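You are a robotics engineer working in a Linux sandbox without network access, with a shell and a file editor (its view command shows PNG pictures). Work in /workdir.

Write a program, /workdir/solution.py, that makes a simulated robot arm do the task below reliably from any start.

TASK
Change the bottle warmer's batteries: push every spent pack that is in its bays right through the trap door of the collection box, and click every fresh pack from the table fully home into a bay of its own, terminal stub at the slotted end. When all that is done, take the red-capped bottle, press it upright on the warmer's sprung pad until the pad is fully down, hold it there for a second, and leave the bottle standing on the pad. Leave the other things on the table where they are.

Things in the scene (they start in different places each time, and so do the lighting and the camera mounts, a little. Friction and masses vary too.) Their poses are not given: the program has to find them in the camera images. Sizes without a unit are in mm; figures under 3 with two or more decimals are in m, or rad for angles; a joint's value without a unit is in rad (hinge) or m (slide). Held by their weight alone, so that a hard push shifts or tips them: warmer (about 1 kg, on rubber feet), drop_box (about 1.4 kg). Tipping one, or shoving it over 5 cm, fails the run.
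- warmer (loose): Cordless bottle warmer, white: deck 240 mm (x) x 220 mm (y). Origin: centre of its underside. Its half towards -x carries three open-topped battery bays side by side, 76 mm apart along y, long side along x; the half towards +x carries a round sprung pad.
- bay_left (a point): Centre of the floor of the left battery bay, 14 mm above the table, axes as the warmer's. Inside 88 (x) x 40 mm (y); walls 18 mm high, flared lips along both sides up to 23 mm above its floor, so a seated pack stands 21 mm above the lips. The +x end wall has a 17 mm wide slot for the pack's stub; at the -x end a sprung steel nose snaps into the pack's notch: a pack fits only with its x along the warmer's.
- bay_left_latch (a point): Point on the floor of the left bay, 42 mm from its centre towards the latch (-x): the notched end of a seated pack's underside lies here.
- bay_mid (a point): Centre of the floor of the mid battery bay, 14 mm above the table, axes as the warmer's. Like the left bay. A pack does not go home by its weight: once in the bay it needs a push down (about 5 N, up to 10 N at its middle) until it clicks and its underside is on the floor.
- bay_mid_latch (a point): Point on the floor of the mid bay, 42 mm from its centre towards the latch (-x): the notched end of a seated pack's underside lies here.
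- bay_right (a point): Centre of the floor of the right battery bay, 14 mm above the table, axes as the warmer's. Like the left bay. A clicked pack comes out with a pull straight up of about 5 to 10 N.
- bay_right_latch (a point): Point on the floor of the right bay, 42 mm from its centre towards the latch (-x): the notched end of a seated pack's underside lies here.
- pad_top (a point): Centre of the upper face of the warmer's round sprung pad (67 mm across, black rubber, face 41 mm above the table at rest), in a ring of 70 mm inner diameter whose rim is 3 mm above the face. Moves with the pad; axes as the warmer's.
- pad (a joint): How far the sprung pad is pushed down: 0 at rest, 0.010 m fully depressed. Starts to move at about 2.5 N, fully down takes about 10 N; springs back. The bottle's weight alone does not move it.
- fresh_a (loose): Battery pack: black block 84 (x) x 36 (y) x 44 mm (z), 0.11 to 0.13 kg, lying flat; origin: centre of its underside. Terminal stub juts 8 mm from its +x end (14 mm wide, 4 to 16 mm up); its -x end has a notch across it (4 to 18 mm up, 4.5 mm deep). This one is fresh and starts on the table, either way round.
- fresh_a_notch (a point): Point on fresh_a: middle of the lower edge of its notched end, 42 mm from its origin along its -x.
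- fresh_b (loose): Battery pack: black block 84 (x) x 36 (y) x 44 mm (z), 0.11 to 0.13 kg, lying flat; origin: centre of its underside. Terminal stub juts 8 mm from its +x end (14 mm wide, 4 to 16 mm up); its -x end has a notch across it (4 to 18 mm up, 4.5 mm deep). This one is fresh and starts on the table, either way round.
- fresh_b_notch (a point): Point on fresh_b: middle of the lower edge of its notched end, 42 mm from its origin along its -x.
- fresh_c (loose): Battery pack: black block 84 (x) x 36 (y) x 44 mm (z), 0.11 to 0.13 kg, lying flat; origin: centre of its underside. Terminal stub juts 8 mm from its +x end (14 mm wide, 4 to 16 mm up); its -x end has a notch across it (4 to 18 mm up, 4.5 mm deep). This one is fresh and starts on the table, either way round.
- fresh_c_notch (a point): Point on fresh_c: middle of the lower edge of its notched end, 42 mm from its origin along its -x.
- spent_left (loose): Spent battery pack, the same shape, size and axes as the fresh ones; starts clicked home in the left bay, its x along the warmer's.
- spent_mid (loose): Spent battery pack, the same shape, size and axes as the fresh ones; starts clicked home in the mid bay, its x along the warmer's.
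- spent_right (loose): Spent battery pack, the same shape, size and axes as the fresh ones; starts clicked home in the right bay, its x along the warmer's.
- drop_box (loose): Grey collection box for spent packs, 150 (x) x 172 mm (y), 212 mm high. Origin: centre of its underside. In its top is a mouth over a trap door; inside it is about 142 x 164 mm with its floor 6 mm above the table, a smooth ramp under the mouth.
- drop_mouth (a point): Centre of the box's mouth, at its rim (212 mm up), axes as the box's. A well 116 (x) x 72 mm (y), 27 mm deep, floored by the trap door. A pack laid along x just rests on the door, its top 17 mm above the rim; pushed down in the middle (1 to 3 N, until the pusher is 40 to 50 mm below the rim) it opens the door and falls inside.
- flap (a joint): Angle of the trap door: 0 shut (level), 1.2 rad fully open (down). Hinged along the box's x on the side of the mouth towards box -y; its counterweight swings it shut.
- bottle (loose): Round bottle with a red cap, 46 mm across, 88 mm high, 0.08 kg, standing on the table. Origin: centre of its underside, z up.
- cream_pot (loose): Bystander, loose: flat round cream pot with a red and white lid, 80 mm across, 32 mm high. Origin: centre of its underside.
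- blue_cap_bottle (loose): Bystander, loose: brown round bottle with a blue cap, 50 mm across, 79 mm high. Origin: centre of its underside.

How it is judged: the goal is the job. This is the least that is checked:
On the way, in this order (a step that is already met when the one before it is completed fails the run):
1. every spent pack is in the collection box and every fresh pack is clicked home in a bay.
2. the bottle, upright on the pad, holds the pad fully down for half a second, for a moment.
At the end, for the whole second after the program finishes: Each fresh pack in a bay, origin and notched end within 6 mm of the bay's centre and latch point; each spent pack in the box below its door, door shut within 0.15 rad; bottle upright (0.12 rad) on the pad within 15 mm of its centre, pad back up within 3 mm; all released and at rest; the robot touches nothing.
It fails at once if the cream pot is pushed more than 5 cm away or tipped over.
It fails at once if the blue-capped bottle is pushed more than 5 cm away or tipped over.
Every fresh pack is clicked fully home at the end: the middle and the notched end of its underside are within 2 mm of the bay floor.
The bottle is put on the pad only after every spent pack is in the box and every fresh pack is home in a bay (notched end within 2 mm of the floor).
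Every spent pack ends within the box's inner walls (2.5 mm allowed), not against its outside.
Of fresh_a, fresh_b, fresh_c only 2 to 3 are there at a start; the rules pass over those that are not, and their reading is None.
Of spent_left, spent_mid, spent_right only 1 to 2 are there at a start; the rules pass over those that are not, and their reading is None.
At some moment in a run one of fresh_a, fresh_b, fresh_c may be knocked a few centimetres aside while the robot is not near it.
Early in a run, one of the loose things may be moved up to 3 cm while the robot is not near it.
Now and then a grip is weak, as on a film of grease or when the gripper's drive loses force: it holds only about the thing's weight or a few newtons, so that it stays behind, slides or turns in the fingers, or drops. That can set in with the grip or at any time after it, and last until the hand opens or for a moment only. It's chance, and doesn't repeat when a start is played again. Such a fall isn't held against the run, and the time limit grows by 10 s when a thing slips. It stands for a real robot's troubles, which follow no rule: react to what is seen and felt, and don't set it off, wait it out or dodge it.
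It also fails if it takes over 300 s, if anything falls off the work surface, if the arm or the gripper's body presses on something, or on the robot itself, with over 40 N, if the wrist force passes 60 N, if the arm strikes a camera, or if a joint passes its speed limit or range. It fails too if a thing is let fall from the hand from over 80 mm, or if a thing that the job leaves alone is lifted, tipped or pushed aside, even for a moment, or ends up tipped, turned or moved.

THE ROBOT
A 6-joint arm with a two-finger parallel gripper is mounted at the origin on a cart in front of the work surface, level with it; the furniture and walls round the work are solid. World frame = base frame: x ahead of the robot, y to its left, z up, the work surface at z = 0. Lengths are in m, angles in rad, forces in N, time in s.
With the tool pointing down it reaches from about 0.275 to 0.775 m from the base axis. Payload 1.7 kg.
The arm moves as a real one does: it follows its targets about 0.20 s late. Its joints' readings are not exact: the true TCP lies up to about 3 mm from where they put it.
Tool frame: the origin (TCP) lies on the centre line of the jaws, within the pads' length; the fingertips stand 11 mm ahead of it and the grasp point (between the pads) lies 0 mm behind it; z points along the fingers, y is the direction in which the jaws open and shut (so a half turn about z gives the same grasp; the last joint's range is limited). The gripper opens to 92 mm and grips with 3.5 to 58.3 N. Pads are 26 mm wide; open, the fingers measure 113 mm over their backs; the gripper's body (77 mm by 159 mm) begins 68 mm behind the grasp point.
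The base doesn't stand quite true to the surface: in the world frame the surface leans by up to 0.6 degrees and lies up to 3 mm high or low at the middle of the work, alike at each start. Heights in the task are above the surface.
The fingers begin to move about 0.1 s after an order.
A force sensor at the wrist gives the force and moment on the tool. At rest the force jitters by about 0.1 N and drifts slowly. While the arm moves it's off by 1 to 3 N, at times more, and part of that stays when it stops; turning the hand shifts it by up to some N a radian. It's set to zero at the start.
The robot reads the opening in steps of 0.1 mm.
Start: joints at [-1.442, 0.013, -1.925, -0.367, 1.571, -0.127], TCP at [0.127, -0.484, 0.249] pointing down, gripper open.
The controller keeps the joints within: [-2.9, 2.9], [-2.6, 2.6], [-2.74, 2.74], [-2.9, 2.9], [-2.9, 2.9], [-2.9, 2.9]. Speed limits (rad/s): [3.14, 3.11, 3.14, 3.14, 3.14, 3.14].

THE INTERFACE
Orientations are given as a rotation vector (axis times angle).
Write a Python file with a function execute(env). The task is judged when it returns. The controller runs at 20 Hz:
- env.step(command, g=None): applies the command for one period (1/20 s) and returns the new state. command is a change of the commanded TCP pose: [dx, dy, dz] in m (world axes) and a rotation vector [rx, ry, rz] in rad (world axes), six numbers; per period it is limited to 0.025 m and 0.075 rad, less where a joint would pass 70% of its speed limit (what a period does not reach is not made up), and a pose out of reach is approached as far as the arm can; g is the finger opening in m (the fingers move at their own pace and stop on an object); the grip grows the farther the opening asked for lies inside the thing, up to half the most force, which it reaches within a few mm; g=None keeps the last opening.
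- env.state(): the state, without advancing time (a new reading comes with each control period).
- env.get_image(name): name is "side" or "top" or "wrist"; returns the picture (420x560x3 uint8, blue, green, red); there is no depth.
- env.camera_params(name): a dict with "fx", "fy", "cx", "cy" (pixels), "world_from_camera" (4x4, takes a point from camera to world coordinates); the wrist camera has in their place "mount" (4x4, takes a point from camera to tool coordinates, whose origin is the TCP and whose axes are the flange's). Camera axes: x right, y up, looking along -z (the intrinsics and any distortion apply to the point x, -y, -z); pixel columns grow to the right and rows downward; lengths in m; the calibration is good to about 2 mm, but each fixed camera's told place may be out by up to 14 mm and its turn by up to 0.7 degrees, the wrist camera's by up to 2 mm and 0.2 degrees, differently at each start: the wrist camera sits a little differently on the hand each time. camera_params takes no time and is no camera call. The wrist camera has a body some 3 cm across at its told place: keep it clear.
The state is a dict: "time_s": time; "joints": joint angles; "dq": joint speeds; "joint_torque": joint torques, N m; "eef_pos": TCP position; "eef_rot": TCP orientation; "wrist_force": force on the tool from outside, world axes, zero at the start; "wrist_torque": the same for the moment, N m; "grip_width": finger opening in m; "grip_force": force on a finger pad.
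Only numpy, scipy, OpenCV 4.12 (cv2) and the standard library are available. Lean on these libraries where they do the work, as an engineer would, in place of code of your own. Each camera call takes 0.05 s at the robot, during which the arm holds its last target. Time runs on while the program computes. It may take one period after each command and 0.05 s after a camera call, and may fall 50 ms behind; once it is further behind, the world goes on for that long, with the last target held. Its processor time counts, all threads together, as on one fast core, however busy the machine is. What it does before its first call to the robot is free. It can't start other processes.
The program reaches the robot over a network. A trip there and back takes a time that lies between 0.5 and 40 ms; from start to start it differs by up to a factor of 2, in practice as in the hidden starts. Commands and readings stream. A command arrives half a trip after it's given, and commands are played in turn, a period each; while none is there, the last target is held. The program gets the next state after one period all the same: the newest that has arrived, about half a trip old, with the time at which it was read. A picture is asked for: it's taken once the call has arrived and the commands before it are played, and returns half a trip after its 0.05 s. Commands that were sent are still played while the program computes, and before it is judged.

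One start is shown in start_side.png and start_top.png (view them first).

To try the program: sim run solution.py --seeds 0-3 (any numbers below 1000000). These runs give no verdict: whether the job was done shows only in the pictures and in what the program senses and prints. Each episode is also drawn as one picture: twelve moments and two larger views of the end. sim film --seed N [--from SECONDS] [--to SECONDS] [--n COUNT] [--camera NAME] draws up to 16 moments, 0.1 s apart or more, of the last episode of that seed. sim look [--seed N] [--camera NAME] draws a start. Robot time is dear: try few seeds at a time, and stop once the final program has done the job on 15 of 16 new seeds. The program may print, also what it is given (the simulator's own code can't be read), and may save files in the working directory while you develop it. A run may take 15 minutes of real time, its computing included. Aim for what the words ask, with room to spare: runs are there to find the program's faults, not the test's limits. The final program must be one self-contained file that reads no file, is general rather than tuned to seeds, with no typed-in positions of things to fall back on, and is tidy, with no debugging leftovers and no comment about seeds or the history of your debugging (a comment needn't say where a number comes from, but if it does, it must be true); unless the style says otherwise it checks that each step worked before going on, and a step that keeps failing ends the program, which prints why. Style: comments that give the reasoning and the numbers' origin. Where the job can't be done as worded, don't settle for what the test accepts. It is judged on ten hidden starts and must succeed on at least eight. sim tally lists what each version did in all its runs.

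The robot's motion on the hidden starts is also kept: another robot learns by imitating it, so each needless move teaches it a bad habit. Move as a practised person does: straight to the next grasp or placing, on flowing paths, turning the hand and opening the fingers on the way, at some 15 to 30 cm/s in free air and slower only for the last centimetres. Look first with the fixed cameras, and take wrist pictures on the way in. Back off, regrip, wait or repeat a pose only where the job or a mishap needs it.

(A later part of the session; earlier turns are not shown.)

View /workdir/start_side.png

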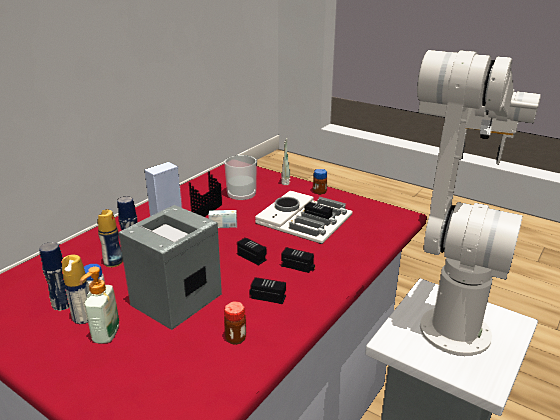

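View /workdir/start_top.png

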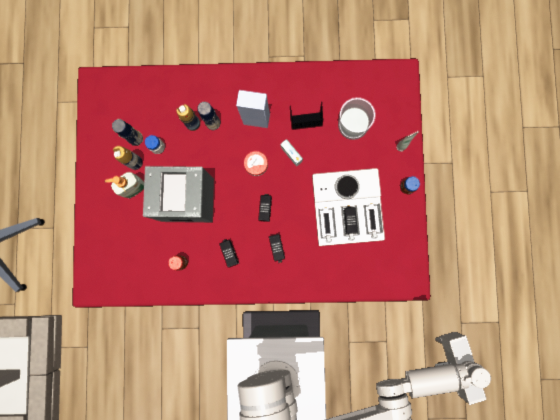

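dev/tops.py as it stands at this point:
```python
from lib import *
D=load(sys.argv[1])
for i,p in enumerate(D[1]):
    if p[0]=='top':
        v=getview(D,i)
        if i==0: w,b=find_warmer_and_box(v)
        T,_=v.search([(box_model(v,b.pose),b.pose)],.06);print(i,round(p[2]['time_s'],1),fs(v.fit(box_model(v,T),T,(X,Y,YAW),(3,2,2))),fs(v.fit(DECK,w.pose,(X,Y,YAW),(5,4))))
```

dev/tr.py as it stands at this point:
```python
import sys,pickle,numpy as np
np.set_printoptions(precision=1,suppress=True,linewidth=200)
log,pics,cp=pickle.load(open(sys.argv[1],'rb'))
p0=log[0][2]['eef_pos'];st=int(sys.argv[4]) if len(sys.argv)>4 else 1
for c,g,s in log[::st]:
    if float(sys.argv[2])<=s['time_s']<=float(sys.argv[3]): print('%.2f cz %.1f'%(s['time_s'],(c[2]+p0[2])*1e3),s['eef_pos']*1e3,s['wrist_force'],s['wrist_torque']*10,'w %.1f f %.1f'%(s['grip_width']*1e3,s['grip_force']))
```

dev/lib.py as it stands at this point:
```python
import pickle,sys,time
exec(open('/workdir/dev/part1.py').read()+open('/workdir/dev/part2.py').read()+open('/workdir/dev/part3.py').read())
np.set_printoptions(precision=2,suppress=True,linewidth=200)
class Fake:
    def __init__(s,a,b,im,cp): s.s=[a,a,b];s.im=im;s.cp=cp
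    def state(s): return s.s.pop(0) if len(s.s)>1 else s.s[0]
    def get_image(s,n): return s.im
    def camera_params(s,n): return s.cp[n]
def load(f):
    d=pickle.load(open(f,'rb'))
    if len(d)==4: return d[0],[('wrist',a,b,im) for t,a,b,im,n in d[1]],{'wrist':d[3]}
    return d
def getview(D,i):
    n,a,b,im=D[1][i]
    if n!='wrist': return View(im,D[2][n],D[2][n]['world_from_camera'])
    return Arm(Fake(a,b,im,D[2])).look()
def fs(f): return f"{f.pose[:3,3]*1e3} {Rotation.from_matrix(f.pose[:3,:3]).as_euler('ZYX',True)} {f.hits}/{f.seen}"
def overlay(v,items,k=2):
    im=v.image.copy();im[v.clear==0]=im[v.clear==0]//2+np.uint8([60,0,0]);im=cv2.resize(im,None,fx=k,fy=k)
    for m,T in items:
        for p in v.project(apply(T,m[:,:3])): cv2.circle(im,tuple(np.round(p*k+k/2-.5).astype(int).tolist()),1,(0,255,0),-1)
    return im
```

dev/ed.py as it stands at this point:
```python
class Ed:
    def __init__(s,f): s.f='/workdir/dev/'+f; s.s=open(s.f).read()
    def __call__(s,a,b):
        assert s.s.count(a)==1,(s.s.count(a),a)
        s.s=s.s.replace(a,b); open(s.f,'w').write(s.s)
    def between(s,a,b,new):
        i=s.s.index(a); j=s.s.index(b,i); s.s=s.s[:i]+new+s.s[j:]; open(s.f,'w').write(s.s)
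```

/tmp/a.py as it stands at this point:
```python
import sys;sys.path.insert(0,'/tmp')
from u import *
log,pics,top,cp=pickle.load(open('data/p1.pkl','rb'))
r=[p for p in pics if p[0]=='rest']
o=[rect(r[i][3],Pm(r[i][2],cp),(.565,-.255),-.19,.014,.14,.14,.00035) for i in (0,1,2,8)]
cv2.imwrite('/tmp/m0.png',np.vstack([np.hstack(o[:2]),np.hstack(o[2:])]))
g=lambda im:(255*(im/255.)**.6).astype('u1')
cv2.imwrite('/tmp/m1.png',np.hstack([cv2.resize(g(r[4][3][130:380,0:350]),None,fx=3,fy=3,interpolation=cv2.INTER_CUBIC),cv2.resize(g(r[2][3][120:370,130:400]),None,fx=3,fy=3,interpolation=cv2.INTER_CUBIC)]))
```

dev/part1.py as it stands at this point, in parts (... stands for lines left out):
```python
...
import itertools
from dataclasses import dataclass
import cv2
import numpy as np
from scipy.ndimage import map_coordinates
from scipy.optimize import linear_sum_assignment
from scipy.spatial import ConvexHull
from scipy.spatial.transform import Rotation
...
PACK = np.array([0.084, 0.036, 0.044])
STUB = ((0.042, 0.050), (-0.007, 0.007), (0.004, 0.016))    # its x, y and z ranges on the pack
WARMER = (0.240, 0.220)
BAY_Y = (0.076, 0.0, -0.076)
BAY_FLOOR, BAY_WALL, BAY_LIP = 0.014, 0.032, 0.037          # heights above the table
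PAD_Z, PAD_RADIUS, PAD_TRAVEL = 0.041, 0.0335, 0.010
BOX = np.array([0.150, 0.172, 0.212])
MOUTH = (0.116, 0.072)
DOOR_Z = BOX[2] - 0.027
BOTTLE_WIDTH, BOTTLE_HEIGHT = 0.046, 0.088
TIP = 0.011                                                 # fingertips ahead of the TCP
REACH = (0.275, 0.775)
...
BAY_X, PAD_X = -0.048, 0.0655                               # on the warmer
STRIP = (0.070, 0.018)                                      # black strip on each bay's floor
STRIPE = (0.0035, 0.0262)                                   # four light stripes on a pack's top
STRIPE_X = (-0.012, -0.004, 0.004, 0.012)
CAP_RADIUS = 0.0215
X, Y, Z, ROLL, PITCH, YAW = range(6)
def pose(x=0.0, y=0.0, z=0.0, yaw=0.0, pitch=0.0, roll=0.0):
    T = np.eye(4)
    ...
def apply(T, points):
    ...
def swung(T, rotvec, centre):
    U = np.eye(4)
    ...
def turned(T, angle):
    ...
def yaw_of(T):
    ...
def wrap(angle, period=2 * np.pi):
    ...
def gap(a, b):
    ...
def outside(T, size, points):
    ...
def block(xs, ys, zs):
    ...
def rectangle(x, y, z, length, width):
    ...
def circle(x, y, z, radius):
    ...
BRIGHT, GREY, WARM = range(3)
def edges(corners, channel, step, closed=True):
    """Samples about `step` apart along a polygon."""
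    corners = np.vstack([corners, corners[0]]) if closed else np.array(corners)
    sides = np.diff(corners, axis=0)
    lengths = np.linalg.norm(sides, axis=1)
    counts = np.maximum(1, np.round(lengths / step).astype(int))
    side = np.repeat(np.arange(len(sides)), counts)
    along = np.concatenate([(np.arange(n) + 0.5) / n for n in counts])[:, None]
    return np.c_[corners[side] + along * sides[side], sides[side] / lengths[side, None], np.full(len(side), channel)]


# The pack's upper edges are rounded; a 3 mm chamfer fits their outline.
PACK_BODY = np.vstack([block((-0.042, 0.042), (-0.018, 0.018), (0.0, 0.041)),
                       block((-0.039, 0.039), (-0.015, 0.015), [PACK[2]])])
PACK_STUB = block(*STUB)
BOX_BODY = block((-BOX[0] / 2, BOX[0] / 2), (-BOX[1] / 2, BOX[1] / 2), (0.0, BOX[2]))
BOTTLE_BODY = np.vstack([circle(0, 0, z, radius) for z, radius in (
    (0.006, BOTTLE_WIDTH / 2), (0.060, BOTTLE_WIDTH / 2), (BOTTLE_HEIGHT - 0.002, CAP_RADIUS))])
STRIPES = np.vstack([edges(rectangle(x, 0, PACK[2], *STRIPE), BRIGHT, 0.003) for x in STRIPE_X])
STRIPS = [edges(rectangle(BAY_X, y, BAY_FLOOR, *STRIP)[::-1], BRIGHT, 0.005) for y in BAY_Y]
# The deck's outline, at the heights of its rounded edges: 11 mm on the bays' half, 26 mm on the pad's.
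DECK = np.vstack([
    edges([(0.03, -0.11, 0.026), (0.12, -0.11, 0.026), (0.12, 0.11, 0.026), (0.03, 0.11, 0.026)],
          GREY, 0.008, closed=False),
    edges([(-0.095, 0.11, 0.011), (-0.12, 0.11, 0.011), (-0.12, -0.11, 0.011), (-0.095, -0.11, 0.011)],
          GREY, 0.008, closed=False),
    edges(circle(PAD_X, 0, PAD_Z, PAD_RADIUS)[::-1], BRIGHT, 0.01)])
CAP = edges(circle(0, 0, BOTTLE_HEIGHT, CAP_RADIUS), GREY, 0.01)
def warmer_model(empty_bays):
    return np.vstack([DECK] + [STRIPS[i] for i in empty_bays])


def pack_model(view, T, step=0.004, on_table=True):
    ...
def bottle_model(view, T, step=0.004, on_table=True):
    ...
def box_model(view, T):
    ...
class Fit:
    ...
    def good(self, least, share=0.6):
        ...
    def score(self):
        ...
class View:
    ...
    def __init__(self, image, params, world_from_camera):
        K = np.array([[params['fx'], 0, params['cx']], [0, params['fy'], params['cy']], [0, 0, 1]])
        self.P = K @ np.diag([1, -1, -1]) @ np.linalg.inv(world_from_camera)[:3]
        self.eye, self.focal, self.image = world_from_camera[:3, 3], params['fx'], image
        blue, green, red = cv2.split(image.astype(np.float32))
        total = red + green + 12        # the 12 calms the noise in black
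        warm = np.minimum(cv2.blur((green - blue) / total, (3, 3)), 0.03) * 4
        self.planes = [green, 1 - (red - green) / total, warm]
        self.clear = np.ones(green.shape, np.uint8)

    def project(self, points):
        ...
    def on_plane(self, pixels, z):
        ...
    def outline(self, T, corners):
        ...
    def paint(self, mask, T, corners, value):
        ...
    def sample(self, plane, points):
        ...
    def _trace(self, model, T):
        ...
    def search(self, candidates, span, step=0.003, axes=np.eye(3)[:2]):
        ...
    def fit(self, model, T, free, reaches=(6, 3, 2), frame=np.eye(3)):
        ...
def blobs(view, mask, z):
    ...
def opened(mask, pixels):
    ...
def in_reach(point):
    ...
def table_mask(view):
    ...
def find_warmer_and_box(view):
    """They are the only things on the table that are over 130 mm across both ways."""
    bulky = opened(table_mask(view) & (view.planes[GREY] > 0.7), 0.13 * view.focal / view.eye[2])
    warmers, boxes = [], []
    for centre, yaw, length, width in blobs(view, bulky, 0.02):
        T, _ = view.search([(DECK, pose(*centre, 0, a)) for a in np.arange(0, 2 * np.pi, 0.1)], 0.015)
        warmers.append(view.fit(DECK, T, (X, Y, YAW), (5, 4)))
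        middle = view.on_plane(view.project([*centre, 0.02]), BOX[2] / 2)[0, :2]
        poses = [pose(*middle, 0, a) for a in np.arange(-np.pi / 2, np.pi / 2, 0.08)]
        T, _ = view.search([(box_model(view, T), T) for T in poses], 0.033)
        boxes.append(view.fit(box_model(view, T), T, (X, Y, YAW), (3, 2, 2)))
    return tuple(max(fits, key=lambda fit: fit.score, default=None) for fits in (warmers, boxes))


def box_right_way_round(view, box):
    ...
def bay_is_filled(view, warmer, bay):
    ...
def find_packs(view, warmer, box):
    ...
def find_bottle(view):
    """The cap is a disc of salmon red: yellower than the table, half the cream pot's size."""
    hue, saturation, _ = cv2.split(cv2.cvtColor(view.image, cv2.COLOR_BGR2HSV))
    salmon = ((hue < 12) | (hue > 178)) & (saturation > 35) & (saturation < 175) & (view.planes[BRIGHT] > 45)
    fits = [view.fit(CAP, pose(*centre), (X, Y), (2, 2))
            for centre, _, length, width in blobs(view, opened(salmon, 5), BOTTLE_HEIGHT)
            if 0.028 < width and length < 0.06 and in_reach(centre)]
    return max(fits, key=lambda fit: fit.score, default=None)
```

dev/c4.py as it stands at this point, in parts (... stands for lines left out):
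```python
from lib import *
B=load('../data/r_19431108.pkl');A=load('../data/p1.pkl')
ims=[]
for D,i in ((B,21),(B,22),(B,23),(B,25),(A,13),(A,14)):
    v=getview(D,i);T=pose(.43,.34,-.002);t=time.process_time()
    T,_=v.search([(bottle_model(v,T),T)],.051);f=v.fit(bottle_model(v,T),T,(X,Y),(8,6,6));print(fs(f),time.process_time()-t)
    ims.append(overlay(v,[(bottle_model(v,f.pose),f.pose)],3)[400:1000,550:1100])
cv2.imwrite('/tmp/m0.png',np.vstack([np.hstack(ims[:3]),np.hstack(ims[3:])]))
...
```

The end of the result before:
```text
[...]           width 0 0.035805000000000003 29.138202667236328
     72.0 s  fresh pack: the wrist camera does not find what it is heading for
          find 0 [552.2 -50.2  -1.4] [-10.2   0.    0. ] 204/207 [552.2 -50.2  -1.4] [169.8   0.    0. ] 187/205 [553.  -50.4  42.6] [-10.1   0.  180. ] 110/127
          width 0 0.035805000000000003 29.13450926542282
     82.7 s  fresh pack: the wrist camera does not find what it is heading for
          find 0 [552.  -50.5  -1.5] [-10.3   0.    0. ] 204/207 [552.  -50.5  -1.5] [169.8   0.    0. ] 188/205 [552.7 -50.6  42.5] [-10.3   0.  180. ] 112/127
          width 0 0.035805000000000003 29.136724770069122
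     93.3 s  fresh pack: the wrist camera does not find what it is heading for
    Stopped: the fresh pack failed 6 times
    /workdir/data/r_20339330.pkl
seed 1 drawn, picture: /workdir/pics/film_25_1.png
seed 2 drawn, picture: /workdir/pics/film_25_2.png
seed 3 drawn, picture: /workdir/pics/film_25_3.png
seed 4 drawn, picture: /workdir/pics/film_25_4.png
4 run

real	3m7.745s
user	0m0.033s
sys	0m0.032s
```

```bash
cd /workdir; sed -n '/^seed 1/,/^seed 2/p' log1.txt | cut -c1-250; sed -n '/31.5 s/,/40.4 s/p' log1.txt| cut -c1-200; cd dev; python3 tops.py ../data/r_20311440.pkl; python3 tr.py ../data/r_20311440.pkl 11.6 14 2; python3 tr.py ../data/r_20261954.pkl 19.4 20.8 2; python3 - <<'E'
from lib import *
D=load('../data/r_20339330.pkl')
ids=[i for i,p in enumerate(D[1]) if 37<p[2]['time_s']<39.7][:2];print(ids)
ims=[]
for i in ids:
    v=getview(D,i);ims.append(overlay(v,[(warmer_model([0]),pose(.563,-.233,.002,-.177))],2)[:,:])
D=load('../data/r_20261954.pkl')
ids=[i for i,p in enumerate(D[1]) if 18<p[2]['time_s']<29 and p[0]=='wrist'];print(ids)
b=[cv2.resize((255*(D[1][i][3]/255.)**.6).astype('u1'),None,fx=2,fy=2) for i in (ids[1] if D[1][ids[1]][2]['time_s']>20 else ids[2],ids[-1])]
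cv2.imwrite('/tmp/m0.png',cv2.resize(np.vstack([np.hstack(ims),np.hstack(b)]),None,fx=.8,fy=.8))
E
```

View /tmp/m0.png

```text
seed 1: ran (43.23 s, 0.23 s of it while the program computed)
  peaks (forces smoothed over 0.04 s; joint_speed as a share of its limit): {'wrist_N': 22.44, 'joint_speed': 0.35}
  printed:
      0.2 s  1 spent and 2 fresh packs
          warmer 1 [ 553.8 -205.4    3.2] [9.7 0.  0. ] 104/107
          warmer 0 [ 554.7 -203.9    3.1] [9.9 0.  0. ] 75/91
          change 0 [ 0.7  1.4 -0.1  2.2  0. ]
          held 0 [ -1.8   1.8 -43.5] [-0.2  0.9  0. ] 77/77
          door 0 True 243.0 175.07216
          width 0 0.035805000000000003 29.144226908683777
          held 0 [ -2.6   1.8 -44.2] [-0.4  1.4  0. ] 77/77
          box 1 [622.9 271.1  -2.9] [-1.5  0.   0. ] 44/48
          held 0 [ -1.7   1.8 -43.5] [-0.3  0.7  0. ] 77/77
          box 0 [623.5 272.6  -2.5] [-1.6  0.   0. ] 41/43
          change 0 [ 0.1  1.5 -0.8 -1.8  0. ]
          door depth 0 36.35173665015701
     12.5 s  pushed a spent pack through the door
          pack 1 [437.1 150.4  -1. ] [-8.3  0.   0. ] 90/103 [437.9 150.6  -0.3] [-9.7  0.   0. ] 76/76 [437.3 149.8  -0.3] [-9.7  0.   0. ] 195/301 [437.8 149.6  -0.3] [170.3   0.    0. ] 150/279
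          pack 0 [436.6 150.3  -0.8] [-9.9  0.   0. ] 109/119 [436.9 150.3  -2.5] [-9.8  0.   0. ] 80/80 [436.6 150.4  -2.5] [-9.8  0.   0. ] 260/356 [436.7 150.4  -2.5] [170.2   0.    0. ] 215/322
          change 0 [-1.  -0.3 -2.1 -0.4  0. ]
          held 0 [ -2.2   1.6 -42.5] [-0.3  1.7 -0. ] 76/76
          width 0 0.035805000000000003 29.144400358200073
          held 0 [  0.1   1.6 -40.7] [ 0.1 -0.3 -0. ] 77/77
          warmer 1 [ 550.6 -201.3    2.9] [10.8  0.   0. ] 82/96
          held 0 [ -0.1   1.7 -40.7] [ 0.  -0.1 -0. ] 77/77
          warmer 0 [ 550.7 -202.5    3.7] [10.7  0.   0. ] 87/107
          change 0 [ 0.  -1.2  0.8  1.4 -4.1]
          held 0 [ -1.3   1.5 -42.6] [ 0.   4.3 -0. ] 76/76
          seat 1 [-42.7  -0.9   0.4  41.1  -0.9  -5.9] [-10.    4.3  15.2] -1.0573876123914014
          door 0 True 243.0 175.29811
     20.8 s  clicked a fresh pack home
          pack 1 [450.  -13.5   1.3] [0.7 0.  0. ] 98/99 [449.8 -13.1  -1.2] [1.3 0.  0. ] 68/68 [449.6 -13.3  -1.2] [1.3 0.  0. ] 277/290 [449.6 -13.3  -1.2] [-178.7    0.     0. ] 239/267
          pack 0 [449.6 -13.6   1.5] [1.1 0.  0. ] 95/119 [450.3 -13.6  -0.5] [1.3 0.  0. ] 80/80 [450.  -13.6  -0.5] [1.3 0.  0. ] 249/356 [450.1 -13.6  -0.5] [-178.7    0.     0. ] 208/322
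          change 0 [ 0.5 -0.5  0.8 -0.8  0. ]
          held 0 [ -1.3   1.7 -42.2] [-0.2  0.9 -0. ] 76/76
          width 0 0.035805000000000003 29.146859049797058
          held 0 [ -1.2   1.7 -42.4] [-0.3  0.7 -0. ] 77/77
          warmer 1 [ 551.  -203.2    3.8] [10.9  0.   0. ] 87/102
          held 0 [ -1.6   1.7 -42.7] [-0.3  1.  -0. ] 75/77
          warmer 0 [ 550.8 -203.3    2.7] [10.7  0.   0. ] 57/73
          change 0 [-0.3  0.1 -0.7 -3.8 -4.7]
          held 0 [ -1.6   1.7 -42.6] [-0.3  1.1 -0. ] 77/77
          seat 0 [-41.9  -0.3  -1.7  42.1  -0.4  -1.8] [-0.7  3.   6. ] -1.965308597329969
          door 0 True 244.0 177.08975
     28.8 s  clicked a fresh pack home
          bottle 1 [423.9 306.   -2.5] [0. 0. 0.] 98/100
          bottle 0 [423.3 308.6  -2.4] [0. 0. 0.] 100/100
          change 0 [-0.6  2.6  0.1  0.  -0. ]
          width 0 0.0441 29.12945419549942
          warmer 1 [ 550.7 -202.2    1.8] [10.7  0.   0. ] 78/100
          warmer 0 [ 551.7 -203.1    1.2] [10.6  0.   0. ] 66/69
          change 0 [ 0.9 -0.9 -0.6  0.   0. ]
          pad 0 16.133736953618797 -7.75673885900266
          cap 0 [6.4 7.1 7.6]
     41.7 s  the bottle stands on the pad
    /workdir/data/r_20261954.pkl
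seed 2: ran (68.98 s, 0.28 s of it while the program computed)
seed 1 drawn, picture: /workdir/pics/film_25_1.png
seed 2 drawn, picture: /workdir/pics/film_25_2.png
     31.5 s  clicked a fresh pack home
          pack 1 [590.8  26.4  -1.7] [3. 0. 0.] 102/108 [590.1  26.7  -3.7] [3.9 0.  0. ] 80/80 [590.2  26.5  -3.7] [3.9 0.  0. ] 286/316 [590.1  26.5  -3.7] [-176.1    0.     0. ] 259/293
          pack 0 [589.2  27.3  -1.6] [4.2 0.  0. ] 118/119 [589.9  27.4  -2.1] [4.4 0.  0. ] 80/80 [589.5  27.4  -2.1] [4.4 0.  0. ] 292/356 [589.5  27.4  -2.1] [-175.6    0.     0. ] 249/322
          change 0 [-0.1  0.7  1.6  8.2 -0. ]
          held 0 [  0.3   0.5 -41.4] [-0.3 -0.3  0. ] 78/78
          width 0 0.035805000000000003 29.13262814283371
          held 0 [  0.2   0.4 -41.2] [-0.2 -0.2  0. ] 78/78
          warmer 1 [ 574.9 -237.4    0. ] [-10.1   0.    0. ] 36/46
          held 0 [  0.3   0.5 -41.3] [-0.2 -0.3  0. ] 78/78
          warmer 0 [ 575.  -237.2    0.6] [-11.   0.   0.] 22/34
          change 0 [ 0.1 -0.   0.1 -0.1  1.5]
          held 0 [ -0.    0.5 -41.7] [-0.2 -0.1  0. ] 78/78
          warmer 1 [ 566.6 -238.    -0.8] [-10.6   0.    0. ] 9/23
          change 0 [ 0.1 -0.   0.4 -1.4 -2.8]
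          held 0 [  0.3   0.5 -41.5] [-0.2 -0.4  0. ] 78/78
          warmer 1 [ 572.9 -239.6    1.5] [-10.6   0.    0. ] 12/21
          change 0 [ 0.1 -0.  -0.2  0.5  4.5]
     40.4 s  fresh pack: the wrist camera does not find what it is heading for
0 0.1 [648.05 293.55   0.  ] [-7.78  0.    0.  ] 136/138 [ 555.91 -251.86    0.  ] [-9.38  0.    0.  ] 116/116
5 5.4 [648.06 293.59   0.  ] [-7.8  0.   0. ] 135/138 [ 556.5  -252.48    0.  ] [-8.77  0.    0.  ] 103/116
14 22.3 [646.6  291.58   0.  ] [-8.06  0.    0.  ] 134/138 [ 554.03 -249.58    0.  ] [-11.21   0.     0.  ] 108/116
18 26.1 [646.56 291.58   0.  ] [-8.06  0.    0.  ] 136/138 [ 554.25 -250.65    0.  ] [-10.3   0.    0. ] 106/116
27 44.2 [645.33 290.39   0.  ] [-8.14  0.    0.  ] 135/138 [ 544.76 -245.23    0.  ] [-11.56   0.     0.  ] 106/116
34 54.0 [645.32 290.44   0.  ] [-8.11  0.    0.  ] 136/138 [ 544.52 -245.57   -0.  ] [-10.99   0.     0.  ] 103/116
41 67.6 [645.3  290.38   0.  ] [-8.14  0.    0.  ] 135/138 [ 543.54 -244.06    0.  ] [-10.81   0.     0.  ] 52/116
11.62 cz 245.2 [634.9 285.5 244.8] [ 0.4  0.5 -0.3] [ 0.1 -0.1 -0.1] w 33.1 f 0.0
11.72 cz 244.9 [634.6 285.4 244.7] [0.1 0.4 0.1] [ 0.1 -0.1 -0. ] w 9.0 f 0.0
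11.82 cz 243.1 [634.6 285.4 244.8] [-0.   0.2  0.1] [ 0.1 -0.1 -0. ] w 1.1 f 0.0
11.93 cz 239.4 [634.6 285.4 244.8] [ 0.1  0.3 -0. ] [ 0.2 -0.1 -0. ] w 0.4 f 0.0
12.03 cz 234.9 [635.1 285.6 245.2] [-0.1  0.4 -0.2] [ 0.1 -0.1  0. ] w 0.4 f 0.0
12.12 cz 230.6 [636.  285.9 244.7] [ 0.3  0.1 -0.3] [ 0.1 -0.  -0. ] w 0.4 f 0.0
12.22 cz 226.2 [636.7 286.9 240.1] [ 1.5 -1.   0.3] [-0.1 -0.1 -0.1] w 0.4 f 0.0
12.32 cz 221.4 [636.7 290.7 233.7] [0.5 1.3 2.1] [ 1.5 -0.6 -0. ] w 0.4 f 1.0
12.43 cz 216.2 [636.2 295.3 227.3] [0.3 2.9 2.5] [ 3.2 -1.1 -0. ] w 0.4 f 1.3
12.53 cz 210.7 [636.2 299.4 221.8] [1.1 1.3 1.5] [ 3.9 -1.4  0. ] w 0.4 f 1.3
12.62 cz 205.0 [636.7 302.7 217. ] [-0.4  1.1  1.8] [ 3.8  0.3 -0. ] w 0.4 f 1.0
12.72 cz 199.1 [637.7 305.2 212.6] [1.  1.1 1.7] [2.5 0.  0.1] w 0.4 f 0.7
12.82 cz 193.1 [638.4 307.1 207.7] [0.9 4.7 2.2] [ 6.9 -1.2 -0. ] w 0.4 f 1.7
12.93 cz 187.2 [638.1 308.1 201.5] [-0.   4.   0.8] [ 6.6 -1.6  0.1] w 0.4 f 1.5
13.03 cz 181.9 [637.7 308.1 194.7] [0.2 3.3 1. ] [ 5.4 -1.7  0.1] w 0.4 f 1.2
13.12 cz 178.5 [637.6 308.  188.4] [1.1 3.2 0.5] [ 4.9 -1.5 -0. ] w 0.4 f 1.1
13.22 cz 177.3 [638.  308.2 184.3] [-4.8 -3.3 10.7] [-1.3  8.   0.2] w 0.4 f 16.8
13.32 cz 182.8 [639.1 308.6 184. ] [-4.5 -1.9 12.1] [0.9 7.6 0.1] w 0.4 f 17.9
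13.43 cz 185.3 [639.2 308.6 183.9] [-4.1 -2.  11.5] [ 1.2  7.  -0. ] w 0.4 f 17.8
13.53 cz 193.3 [639.1 308.6 184. ] [4.6 2.1 5.6] [ 8.  -8.2 -0.3] w 0.4 f 16.4
13.62 cz 206.8 [638.2 308.3 184.1] [3.3 1.1 1.5] [ 8.1 -7.8  0.4] w 0.4 f 19.2
13.72 cz 222.5 [636.1 307.5 187.3] [-0.3  2.  -2.3] [ 4. -1. -0.] w 0.4 f 0.8
13.82 cz 236.7 [636.5 307.5 201.1] [-0.2 -1.1 -0.8] [ 0.2 -0.2 -0.1] w 0.4 f 0.0
13.93 cz 245.7 [635.8 307.2 217.4] [0.6 1.5 1.3] [ 0.3 -0.5 -0.1] w 0.4 f 0.0
19.47 cz 68.2 [ 490.1 -138.4   72.6] [ 0.1  1.1 -0.9] [ 0.2 -0.1  0.2] w 35.9 f 18.9
19.57 cz 66.4 [ 490.1 -138.4   70.7] [ 0.9  1.5 -0.3] [ 0.5 -1.1  0.3] w 35.9 f 18.9
19.67 cz 64.6 [ 490.4 -138.5   69.3] [0.5 1.6 0.4] [ 1.  -1.8  0.2] w 35.9 f 18.9
19.77 cz 62.8 [ 490.3 -138.7   67.4] [2.1 1.5 0.7] [ 1.2 -3.   0.1] w 35.8 f 29.2
19.87 cz 61.0 [ 490.7 -138.9   66.1] [3.2 1.8 1.1] [ 1.3 -5.5  0.2] w 35.8 f 29.2
19.97 cz 59.2 [ 490.5 -138.8   64. ] [3.6 2.4 0.2] [ 1.3 -6.8  0.2] w 35.8 f 29.1
20.07 cz 57.4 [ 490.1 -138.6   61.7] [ 2.8  1.8 -0.2] [ 1.6 -7.5  0.2] w 35.8 f 29.1
20.17 cz 56.1 [ 489.9 -138.6   59.7] [ 3.6  2.3 -0.7] [ 1.5 -7.5  0.2] w 35.8 f 29.1
20.27 cz 55.5 [ 490.  -138.6   58.2] [2.1 3.3 3.8] [ 2.8 -5.9  0.2] w 35.8 f 29.2
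20.37 cz 55.4 [ 490.5 -138.8   57.8] [-5.8  3.1 12.2] [4.1 7.1 0.8] w 35.8 f 29.2
20.53 cz 57.3 [ 490.3 -139.1   57.1] [-10.4   4.2  16.4] [ 5.8 16.5  1.2] w 35.8 f 29.2
20.63 cz 57.3 [ 490.2 -139.2   56.9] [-8.9  4.6 15.4] [ 7.2 13.5  1.3] w 35.8 f 29.2
20.73 cz 57.3 [ 489.7 -139.2   56.4] [0.6 1.2 0.9] [ 0.2 -0.3  0.2] w 48.5 f 0.0
[25, 26]
[12, 13, 15, 16, 17, 18, 19, 20]
```

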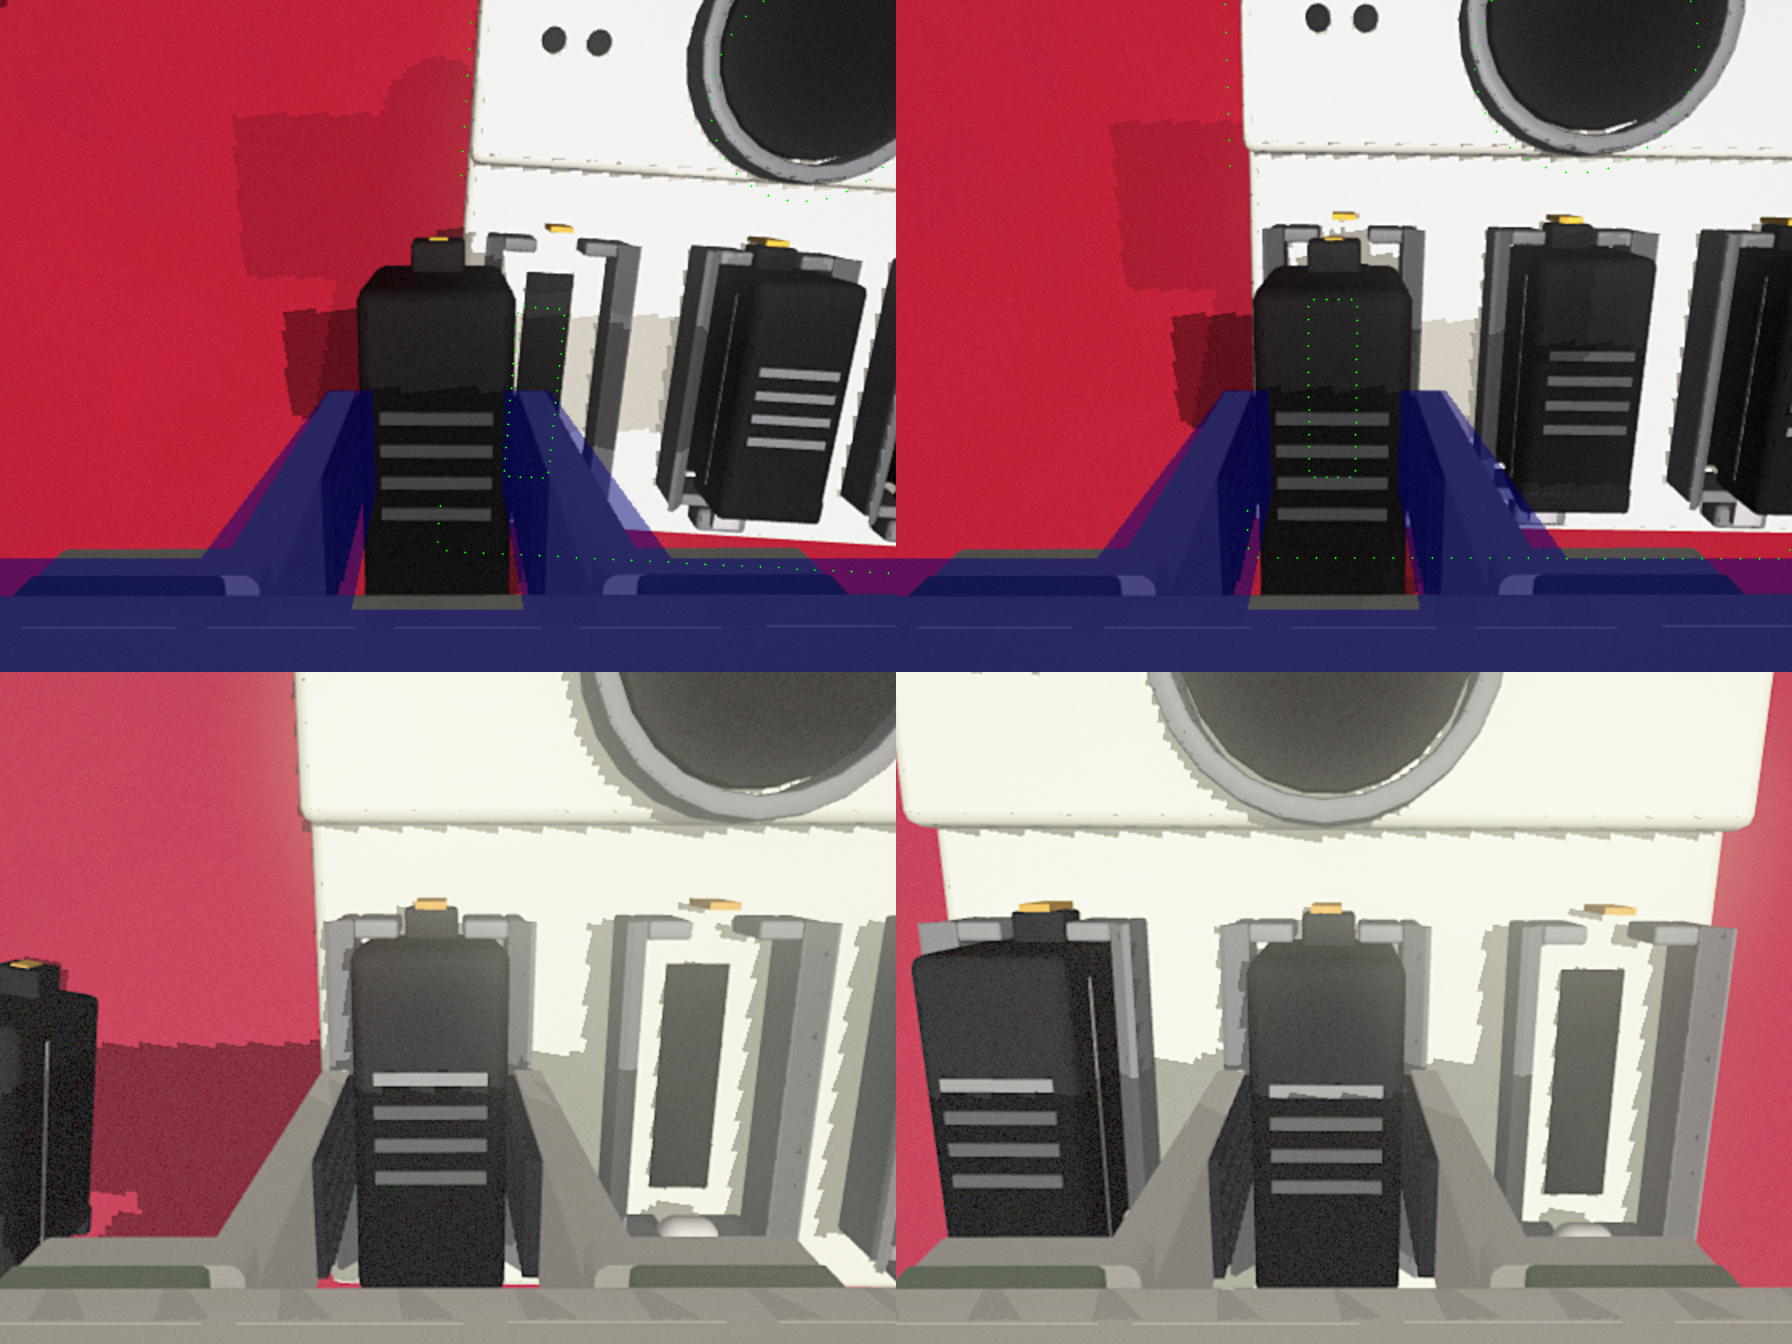

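```bash
cd /workdir/dev; python3 - <<'E'
from ed import Ed
r=Ed('part1.py')
r("self.planes = [green, 1","self.planes = [red, 1")
r("(view.planes[BRIGHT] > 45)","(view.image[..., 1] > 45)")
E
cat > c6.py <<'E'
from lib import *
import glob
# LED positions
P=[]
for f,ids in (('../data/p1.pkl',(3,5,7)),('../data/r_20261954.pkl',(2,3)),('../data/r_20295472.pkl',(2,3))):
  D=load(f)
  if 'p1' in f: W=pose(.560,-.260,.002,-.196);e=[0,1]
  else:
    v=getview(D,0);W=find_warmer_and_box(v)[0].pose;e=[i for i in range(3) if not bay_is_filled(v,W,i)]
  for i in ids:
    v=getview(D,i);m=warmer_model(e);T,_=v.search([(m,W)],.04);T=v.fit(m,T,(X,Y,Z,YAW),(6,4,3,2,2)).pose
    for z in (.026,.028,.030):
      o=[]
      for y in (.082,.067):
        g=v.fit(edges(circle(.065,y,z,.004)[::-4],BRIGHT,.003),T,(X,Y),(6,4,3,3),T[:3,:3]);o.append('%s %d/%d'%((np.linalg.inv(T)@g.pose)[:2,3]*1e3,g.hits,g.seen))
      print(i,z,*o)
E
python3 c6.py; cat > c7.py <<'E'
from lib import *
ends=np.vstack([edges([(x+s*.0012,s*-.0131,.044),(x-s*.0012,s*-.0131,.044)][::-1],BRIGHT,.0006,False) for x in STRIPE_X for s in (1,-1)])
S2=np.vstack([STRIPES,ends])
for f in ('r_20261954','r_20295472','r_19431108'):
  D=load(f'../data/{f}.pkl')
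  for i,p in enumerate(D[1]):
    if p[0]!='wrist' or not(.035<p[2]['grip_width']<.037):continue
    v=getview(D,i);R=v.tool[:3,:3];o=[];t=time.process_time()
    best=None
    for rev in (0,1):
        T=v.tool@pose(roll=np.pi)@pose(z=-.040,yaw=rev*np.pi)
        T,k=v.search([(STRIPES,swung(T,R[:,1]*a,v.tool[:3,3])) for a in np.arange(-.3,.31,.1)],.012,.0015,R[:,[0,2]].T)
        a=v.fit(STRIPES,T,(X,Y,Z,PITCH,YAW),(5,4,3,3,2,2),R)
        b=v.fit(S2,a.pose,(X,Y,Z,PITCH,YAW),(3,3,2,2),R)
        c=v.fit(np.vstack([S2,pack_model(v,b.pose,.002,False)]),b.pose,(X,Y,Z,PITCH,YAW),(6,4,3,3,2),R)
        if best is None or c.score>best[2].score:best=(a,b,c)
    for g in best:
        g.pose=pose(roll=np.pi)@np.linalg.inv(v.tool)@g.pose;e=Rotation.from_matrix(g.pose[:3,:3]).as_euler('ZYX',True);o.append('%s %5.1f %5.1f %d/%d |'%(g.pose[:3,3]*1e3,wrap(e[0],180),e[1],g.hits,g.seen))
    print(i,'%.1f'%p[2]['time_s'],*o)
  print()
E
python3 c7.py
```

```text
3 0.026 [1.59 4.  ] 8/8 [1.66 3.83] 8/8
3 0.028 [1.19 3.46] 8/8 [1.31 3.42] 8/8
3 0.03 [0.82 2.95] 8/8 [0.94 2.99] 8/8
5 0.026 [1.6  4.12] 8/8 [1.55 3.79] 8/8
5 0.028 [1.25 3.56] 8/8 [1.21 3.33] 8/8
5 0.03 [0.89 3.  ] 8/8 [0.85 2.87] 8/8
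7 0.026 [1.29 4.27] 8/8 [-3.12 -0.24] 2/8
7 0.028 [1.6  3.93] 7/8 [1.2  3.67] 8/8
7 0.03 [1.28 3.32] 7/8 [0.99 3.2 ] 8/8
2 0.026 [0. 0.] 0/0 [0. 0.] 0/0
2 0.028 [0. 0.] 0/0 [0. 0.] 0/0
2 0.03 [0. 0.] 0/0 [0. 0.] 0/0
3 0.026 [-0.07  3.55] 5/5 [0.13 3.68] 5/5
3 0.028 [-0.48  3.52] 5/5 [-0.29  3.73] 5/5
3 0.03 [-0.87  3.48] 5/5 [-0.7   3.79] 5/5
2 0.026 [0. 0.] 0/0 [0. 0.] 0/0
2 0.028 [0. 0.] 0/0 [0. 0.] 0/0
2 0.03 [0. 0.] 0/0 [0. 0.] 0/0
3 0.026 [0. 0.] 0/0 [0. 0.] 0/0
3 0.028 [0. 0.] 0/0 [0. 0.] 0/0
3 0.03 [0. 0.] 0/0 [0. 0.] 0/0
4 4.8 [ -7.87   1.41 -48.3 ]  -0.2  -5.8 76/77 | [ -1.53   1.81 -43.11]  -0.1  -0.7 96/96 | [ -3.09   1.73 -44.31]   0.0  -2.0 162/192 |
6 7.4 [ -5.86   1.57 -47.03]  -0.3   4.0 76/77 | [ -1.55   1.82 -43.29]  -0.2   0.6 96/96 | [ -2.96   1.71 -44.59]  -0.1   1.7 170/209 |
7 8.3 [ -6.06   1.51 -47.21]  -0.3   4.2 76/77 | [ -1.27   1.82 -43.01]  -0.0   0.4 96/96 | [ -3.03   1.68 -44.65]  -0.0   1.8 174/209 |
10 16.1 [ -5.91   1.47 -45.56]  -0.4   4.7 76/77 | [ -0.55   1.8  -40.99]  -0.3   0.5 93/93 | [ -2.13   1.72 -42.4 ]  -0.2   1.7 172/209 |
11 17.9 [ -5.16   1.3  -45.16]   0.0  -3.9 76/77 | [  0.61   1.69 -40.24]   0.0   0.8 97/97 | [ -1.94   1.63 -42.29]   0.1  -1.4 173/193 |
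12 18.3 [ -6.28   1.3  -46.06]  -0.0   4.8 76/78 | [  0.63   1.75 -40.1 ]   0.0  -0.7 97/97 | [ -0.18   1.74 -40.62]   0.1   0.1 172/209 |
13 20.5 [ -3.28   1.46 -43.89]   0.0   6.1 76/76 | [ -0.53   1.63 -42.  ]  -0.1   3.6 92/92 | [ -0.35   1.73 -40.93]   0.1   4.0 179/203 |
17 24.2 [ -0.86   1.78 -41.82]  -0.3   0.6 77/77 | [  0.25   1.81 -40.79]  -0.1  -0.3 93/93 | [ -2.06   1.74 -42.85]  -0.1   1.5 172/208 |
18 25.6 [ -6.2    1.4  -46.55]  -0.2  -4.7 75/77 | [ -0.35   1.77 -41.55]  -0.1  -0.0 93/93 | [ -0.9    1.76 -41.84]   0.0  -0.6 141/188 |
19 26.1 [ -6.54   1.41 -46.76]  -0.2  -5.0 74/77 | [  0.24   1.83 -40.95]  -0.1   0.4 92/93 | [ -2.13   1.69 -42.85]  -0.1  -1.6 161/192 |
20 28.5 [ -7.     1.41 -46.83]  -0.3  -5.6 76/77 | [ -0.32   1.83 -41.29]  -0.0  -0.2 91/93 | [ -2.05   1.73 -42.66]  -0.0  -1.6 167/191 |

4 4.3 [ -0.75   0.35 -40.68]   0.0  -1.0 78/78 | [ -0.33   0.39 -40.29]   0.2  -0.7 102/102 | [ -2.06   0.32 -41.58]   0.1  -2.1 175/205 |
6 7.5 [  0.03   0.43 -40.71]   0.0  -0.0 78/78 | [  0.2    0.42 -40.56]   0.1  -0.1 102/102 | [ -0.45   0.39 -40.88]   0.0   0.5 181/215 |
7 8.3 [  0.3    0.38 -40.49]   0.0   0.2 78/78 | [  0.3    0.39 -40.46]   0.2   0.2 102/102 | [ -1.95   0.3  -42.06]  -0.0  -1.8 177/206 |
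10 15.8 [ -0.43   0.39 -41.35]  -0.1   0.6 79/79 | [ -0.19   0.4  -41.14]   0.0   0.4 103/103 | [ -2.14   0.33 -42.81]  -0.2   1.9 177/223 |
11 19.1 [ -0.45   0.38 -41.57]  -0.0   0.6 79/79 | [ -0.17   0.37 -41.32]   0.0   0.4 106/106 | [ -1.85   0.34 -42.51]   0.1   1.8 186/224 |
12 19.7 [ -0.4    0.37 -41.65]  -0.1  -0.4 79/79 | [ -0.2    0.37 -41.46]  -0.0  -0.3 107/107 | [  0.11   0.36 -41.49]  -0.0   0.2 173/205 |
13 21.9 [ -0.75   0.29 -40.25]   0.2   1.6 79/79 | [ -0.91   0.3  -40.43]   0.2   1.5 107/107 | [ -3.22   0.39 -42.24]   0.2  -0.4 195/206 |
17 25.3 [  0.05   0.26 -41.43]   0.3  -0.1 80/80 | [  0.08   0.26 -41.39]   0.2  -0.1 112/112 | [ -1.99   0.36 -42.58]   0.4  -2.1 191/207 |
19 28.6 [  0.38   0.29 -41.15]   0.3   0.2 79/79 | [  0.24   0.29 -41.26]   0.2   0.0 112/112 | [  0.07   0.32 -41.59]   0.0   0.0 175/206 |
20 29.1 [  0.2    0.27 -41.38]   0.3   0.0 80/80 | [  0.29   0.26 -41.29]   0.2   0.1 112/112 | [  0.09   0.29 -41.5 ]   0.1  -0.0 175/205 |
21 29.8 [  0.13   0.26 -41.33]   0.2  -0.1 80/80 | [  0.19   0.26 -41.26]   0.2  -0.0 112/112 | [  0.07   0.29 -41.48]   0.1  -0.1 170/205 |
24 37.7 [ -0.08   0.39 -40.8 ]  -0.0  -0.1 78/78 | [  0.17   0.4  -40.55]   0.1   0.1 102/102 | [ -2.36   0.29 -42.6 ]   0.1  -2.0 184/207 |
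25 39.8 [ -0.04   0.36 -40.6 ]   0.0  -0.2 78/78 | [  0.21   0.38 -40.34]   0.1  -0.0 102/102 | [ -1.81   0.3  -41.9 ]   0.0  -1.7 183/206 |
26 40.3 [ -0.13   0.34 -40.82]   0.1   0.2 78/78 | [ -0.01   0.38 -40.71]   0.1   0.1 102/102 | [ -0.59   0.35 -41.05]   0.0   0.6 180/222 |
27 42.7 [ -0.13   0.4  -40.56]   0.0   0.4 78/78 | [ -0.2    0.4  -40.63]   0.0   0.4 102/102 | [ -2.26   0.32 -42.02]  -0.0   2.3 191/223 |
31 46.3 [  0.11   0.38 -40.68]   0.0   0.1 78/78 | [  0.21   0.39 -40.56]   0.1   0.1 102/102 | [ -2.47   0.28 -42.56]   0.0  -2.2 171/205 |
32 48.0 [ -0.04   0.37 -40.83]   0.0   0.0 78/78 | [  0.31   0.38 -40.48]   0.2  -0.2 102/102 | [ -0.81   0.34 -41.18]   0.1   0.9 174/222 |
33 48.4 [ -0.06   0.4  -40.71]   0.1  -0.1 78/78 | [  0.04   0.4  -40.59]   0.2  -0.1 102/102 | [ -1.78   0.35 -41.78]   0.2  -1.7 175/206 |
34 50.6 [ -0.78   0.35 -40.56]   0.1  -1.1 78/78 | [ -0.49   0.37 -40.29]   0.2  -0.9 102/102 | [ -2.48   0.31 -41.81]   0.1  -2.6 181/205 |

3 3.8 [  0.63  -0.15 -41.27]   0.1  -0.1 80/80 | [  0.83  -0.14 -41.1 ]   0.1   0.1 112/112 | [ -1.29  -0.21 -42.57]   0.1  -1.8 179/206 |
9 15.1 [  1.53  -0.18 -36.44]   0.0   0.1 80/80 | [  1.58  -0.17 -36.39]   0.1   0.0 112/112 | [ -0.21  -0.22 -37.97]  -0.1   1.4 181/221 |
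10 18.1 [  1.51  -0.2  -36.28]   0.1   0.1 80/80 | [  1.53  -0.2  -36.27]   0.1   0.1 112/112 | [  0.    -0.15 -37.46]   0.2   1.3 184/221 |
11 18.4 [  1.59  -0.22 -36.33]   0.1  -0.1 80/80 | [  1.65  -0.22 -36.27]   0.1  -0.1 112/112 | [ -0.1   -0.14 -37.58]   0.1   1.4 188/221 |
12 21.2 [  6.82  -0.25 -32.41]   0.2 -12.6 77/77 | [  7.07  -0.24 -32.1 ]   0.2 -12.8 97/97 | [  6.67  -0.21 -32.78]   0.1 -12.7 165/199 |
16 26.3 [  1.95  -0.12 -35.08]   0.0  -0.1 80/80 | [  1.94  -0.12 -35.09]   0.1  -0.1 112/112 | [  0.02  -0.22 -36.49]  -0.1  -1.7 171/204 |
17 27.7 [  1.85  -0.14 -35.16]  -0.0   0.1 80/80 | [  1.98  -0.14 -35.04]   0.1   0.0 112/112 | [  1.4   -0.16 -35.33]   0.0   0.6 175/221 |
18 27.9 [  1.75  -0.11 -35.22]   0.0  -0.2 80/80 | [  1.79  -0.13 -35.18]   0.1  -0.2 112/112 | [  0.15  -0.13 -35.96]   0.2  -1.9 174/204 |
19 31.5 [  1.74  -0.12 -35.06]   0.1  -0.4 80/80 | [  1.8   -0.12 -35.05]   0.1  -0.3 112/112 | [ -0.17  -0.19 -36.27]   0.1  -2.1 178/203 |
```

```bash
cd /workdir/dev; python3 - <<'E'
from ed import Ed
r=Ed('part1.py')
r("STRIPES = np.vstack([edges(rectangle(x, 0, PACK[2], *STRIPE), BRIGHT, 0.003) for x in STRIPE_X])",
"""# The stripes' short ends alone tell a pack that is farther off from one that is pitched, so
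# they get as many samples as they can take.
STRIPES = np.vstack([edges(rectangle(x, 0, PACK[2], *STRIPE), BRIGHT, 0.003) for x in STRIPE_X]
                    + [edges([(x + end * 0.0012, end * STRIPE[1] / 2, PACK[2]),
                              (x - end * 0.0012, end * STRIPE[1] / 2, PACK[2])], BRIGHT, 0.0005, closed=False)
                       for x in STRIPE_X for end in (-1, 1)])""")
r.s=r.s.replace("GREY, 0.008, closed","GREY, 0.005, closed")
r("    edges(circle(PAD_X, 0, PAD_Z, PAD_RADIUS)[::-1], BRIGHT, 0.01)])","""    edges(circle(PAD_X, 0, PAD_Z, PAD_RADIUS)[::-1], BRIGHT, 0.01)])
LAMPS = np.vstack([edges(circle(0.066, y, 0.028, 0.004)[::-4], BRIGHT, 0.003) for y in (0.0705, 0.0855)])""")
r("[DECK] + [STRIPS","[DECK, LAMPS] + [STRIPS")
r("T, _ = view.search([(DECK, pose","T, _ = view.search([(DECK[::2], pose")
E
cat > c8.py <<'E'
from lib import *
D=load('../data/r_20261954.pkl')
for i in (18,19,20,27,28):
    if D[1][i][0]!='wrist':continue
    v=getview(D,i);W=pose(.5508,-.2033,.002,.187);W=v.fit(warmer_model([2]),W,(X,Y,Z,YAW),(6,4,3,2,2));print(i,fs(W));W=W.pose
    f=v.fit(STRIPES,W@pose(BAY_X,.076,.014),(X,Y,Z,YAW,PITCH),(5,4,3,3,2,2),W[:3,:3]);f.pose=np.linalg.inv(W@pose(BAY_X,.076,.014))@f.pose;print('   ',fs(f))
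E
python3 c8.py; python3 tr.py ../data/r_20311440.pkl 26.1 27.4;  sed -n '/^seed 2: /,/^seed 3/p' ../log1.txt | grep -E 'warmer 0|s  '
```

```text
18 [ 550.95 -204.34    2.32] [10.62  0.    0.  ] 76/110
    [-1.16 -3.86 27.91] [-1.38 10.58 -0.15] 26/93
19 [ 550.75 -203.52    1.63] [10.6  0.   0. ] 79/112
    [ 1.93  0.65 -0.01] [ 0.05 -0.64 -0.  ] 120/120
20 [ 550.28 -202.54    3.91] [11.04  0.    0.  ] 50/56
    [ 4.01 -2.25  4.08] [-1.92 -3.46  0.05] 52/120
27 [ 551.56 -203.33    0.86] [10.59  0.    0.  ] 107/131
    [1.13 0.03 1.12] [ 0.25 -0.34 -0.  ] 65/65
26.19 cz 55.2 [ 491.4 -248.7   55.9] [-0.   0.3  1.1] [ 0.1  0.2 -0. ] w 35.8 f 29.1
26.24 cz 55.4 [ 491.4 -248.7   55.9] [0.1 0.4 1. ] [ 0.1  0.3 -0. ] w 35.8 f 29.1
26.29 cz 55.8 [ 491.4 -248.7   55.9] [-0.2  0.5  1.2] [ 0.   0.2 -0. ] w 35.8 f 29.1
26.34 cz 56.6 [ 491.4 -248.7   55.9] [-0.1  0.2  0.8] [-0.   0.3 -0. ] w 35.8 f 29.1
26.39 cz 57.8 [ 491.4 -248.7   55.9] [-0.1  0.3  1. ] [ 0.1  0.3 -0.1] w 35.8 f 29.1
26.44 cz 59.4 [ 491.4 -248.7   55.9] [-0.1  0.4  1.1] [0.  0.3 0. ] w 35.8 f 29.1
26.49 cz 61.3 [ 491.4 -248.7   55.9] [-0.3  0.2  1.1] [-0.1 -0.   0.1] w 35.8 f 29.1
26.54 cz 63.8 [ 491.3 -248.6   55.9] [ 0.6 -0.4  1.9] [-1.5 -1.7  0.1] w 35.8 f 29.1
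26.59 cz 67.1 [ 490.7 -248.2   56. ] [ 0.2  0.2 -1.3] [-0.1 -0.3 -0. ] w 35.8 f 29.1
26.64 cz 71.5 [ 490.3 -247.9   57. ] [ 0.4  0.2 -1.9] [-0.  -0.2 -0.1] w 35.8 f 29.1
26.69 cz 77.1 [ 490.  -247.7   58.8] [ 2.5  0.4 -8.1] [-1.1 -7.5  0. ] w 35.8 f 29.1
26.74 cz 83.8 [ 489.7 -247.5   61.3] [ 1.6  0.1 -8. ] [-1.  -6.8 -0.1] w 35.8 f 29.1
26.79 cz 91.1 [ 489.5 -247.4   64.7] [ 1.8 -0.8 -6.9] [-1.4 -7.2 -0. ] w 35.8 f 29.1
26.84 cz 98.4 [ 489.2 -247.2   69. ] [ 1.7 -0.6 -8.8] [-1.4 -7.1  0. ] w 35.8 f 29.1
26.89 cz 105.5 [ 488.9 -247.    74.3] [ 2.2 -0.2 -9.2] [-1.2 -6.9 -0. ] w 35.8 f 29.1
26.94 cz 111.9 [ 488.9 -246.9   80.5] [ 0.1 -0.6 -9.8] [-2.1 -6.   0.1] w 35.8 f 29.1
26.99 cz 117.8 [ 489.5 -246.    87.3] [-0.5  0.1 -9.1] [-2.6 -5.9  0.2] w 35.8 f 29.1
27.04 cz 123.2 [ 490.5 -243.7   94.5] [ 1.5  0.3 -6.1] [-2.3 -6.9  0.2] w 35.8 f 29.1
27.09 cz 128.4 [ 492.5 -240.   102. ] [-0.1  0.6 -2.7] [-0.9 -0.   0. ] w 35.8 f 29.1
27.14 cz 133.5 [ 494.8 -234.2  109.1] [-0.7  0.2 -2.5] [-1. -0.  0.] w 35.8 f 29.1
27.19 cz 138.6 [ 497.4 -226.2  115.5] [ 0.4 -1.3 -2.8] [-0.4  0.1  0. ] w 35.8 f 29.1
27.24 cz 143.7 [ 500.4 -216.8  121.4] [ 0.4  0.1 -4.1] [-0.3  0.  -0.1] w 35.8 f 29.1
27.29 cz 148.8 [ 503.6 -206.   126.8] [ 0.2 -0.2 -3.2] [-0.2 -0.1  0. ] w 35.8 f 29.1
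27.34 cz 153.8 [ 506.7 -194.5  131.8] [-1.1  0.4 -1. ] [-0.1 -0.  -0. ] w 35.8 f 29.1
27.39 cz 158.9 [ 510.1 -182.5  136.8] [-1.8  0.4 -2.2] [-0.1 -0.2  0. ] w 35.8 f 29.1
      0.2 s  2 spent and 3 fresh packs
          warmer 0 [ 541.4 -257.8    1.7] [-9.9  0.   0. ] 48/54
     13.6 s  pushed a spent pack through the door
          warmer 0 [ 538.5 -256.8    2. ] [-10.3   0.    0. ] 53/67
     22.3 s  clicked a fresh pack home
          warmer 0 [ 538.6 -256.9    1.2] [-10.3   0.    0. ] 64/75
     34.0 s  pushed a spent pack through the door
          warmer 0 [ 531.  -251.5    2.1] [-11.7   0.    0. ] 70/70
     44.2 s  clicked a fresh pack home
          warmer 0 [ 529.7 -251.1    0.9] [-12.   0.   0.] 29/32
     54.0 s  clicked a fresh pack home
          warmer 0 [ 530.4 -251.4    1.2] [-11.8   0.    0. ] 63/68
     67.5 s  the bottle stands on the pad
```

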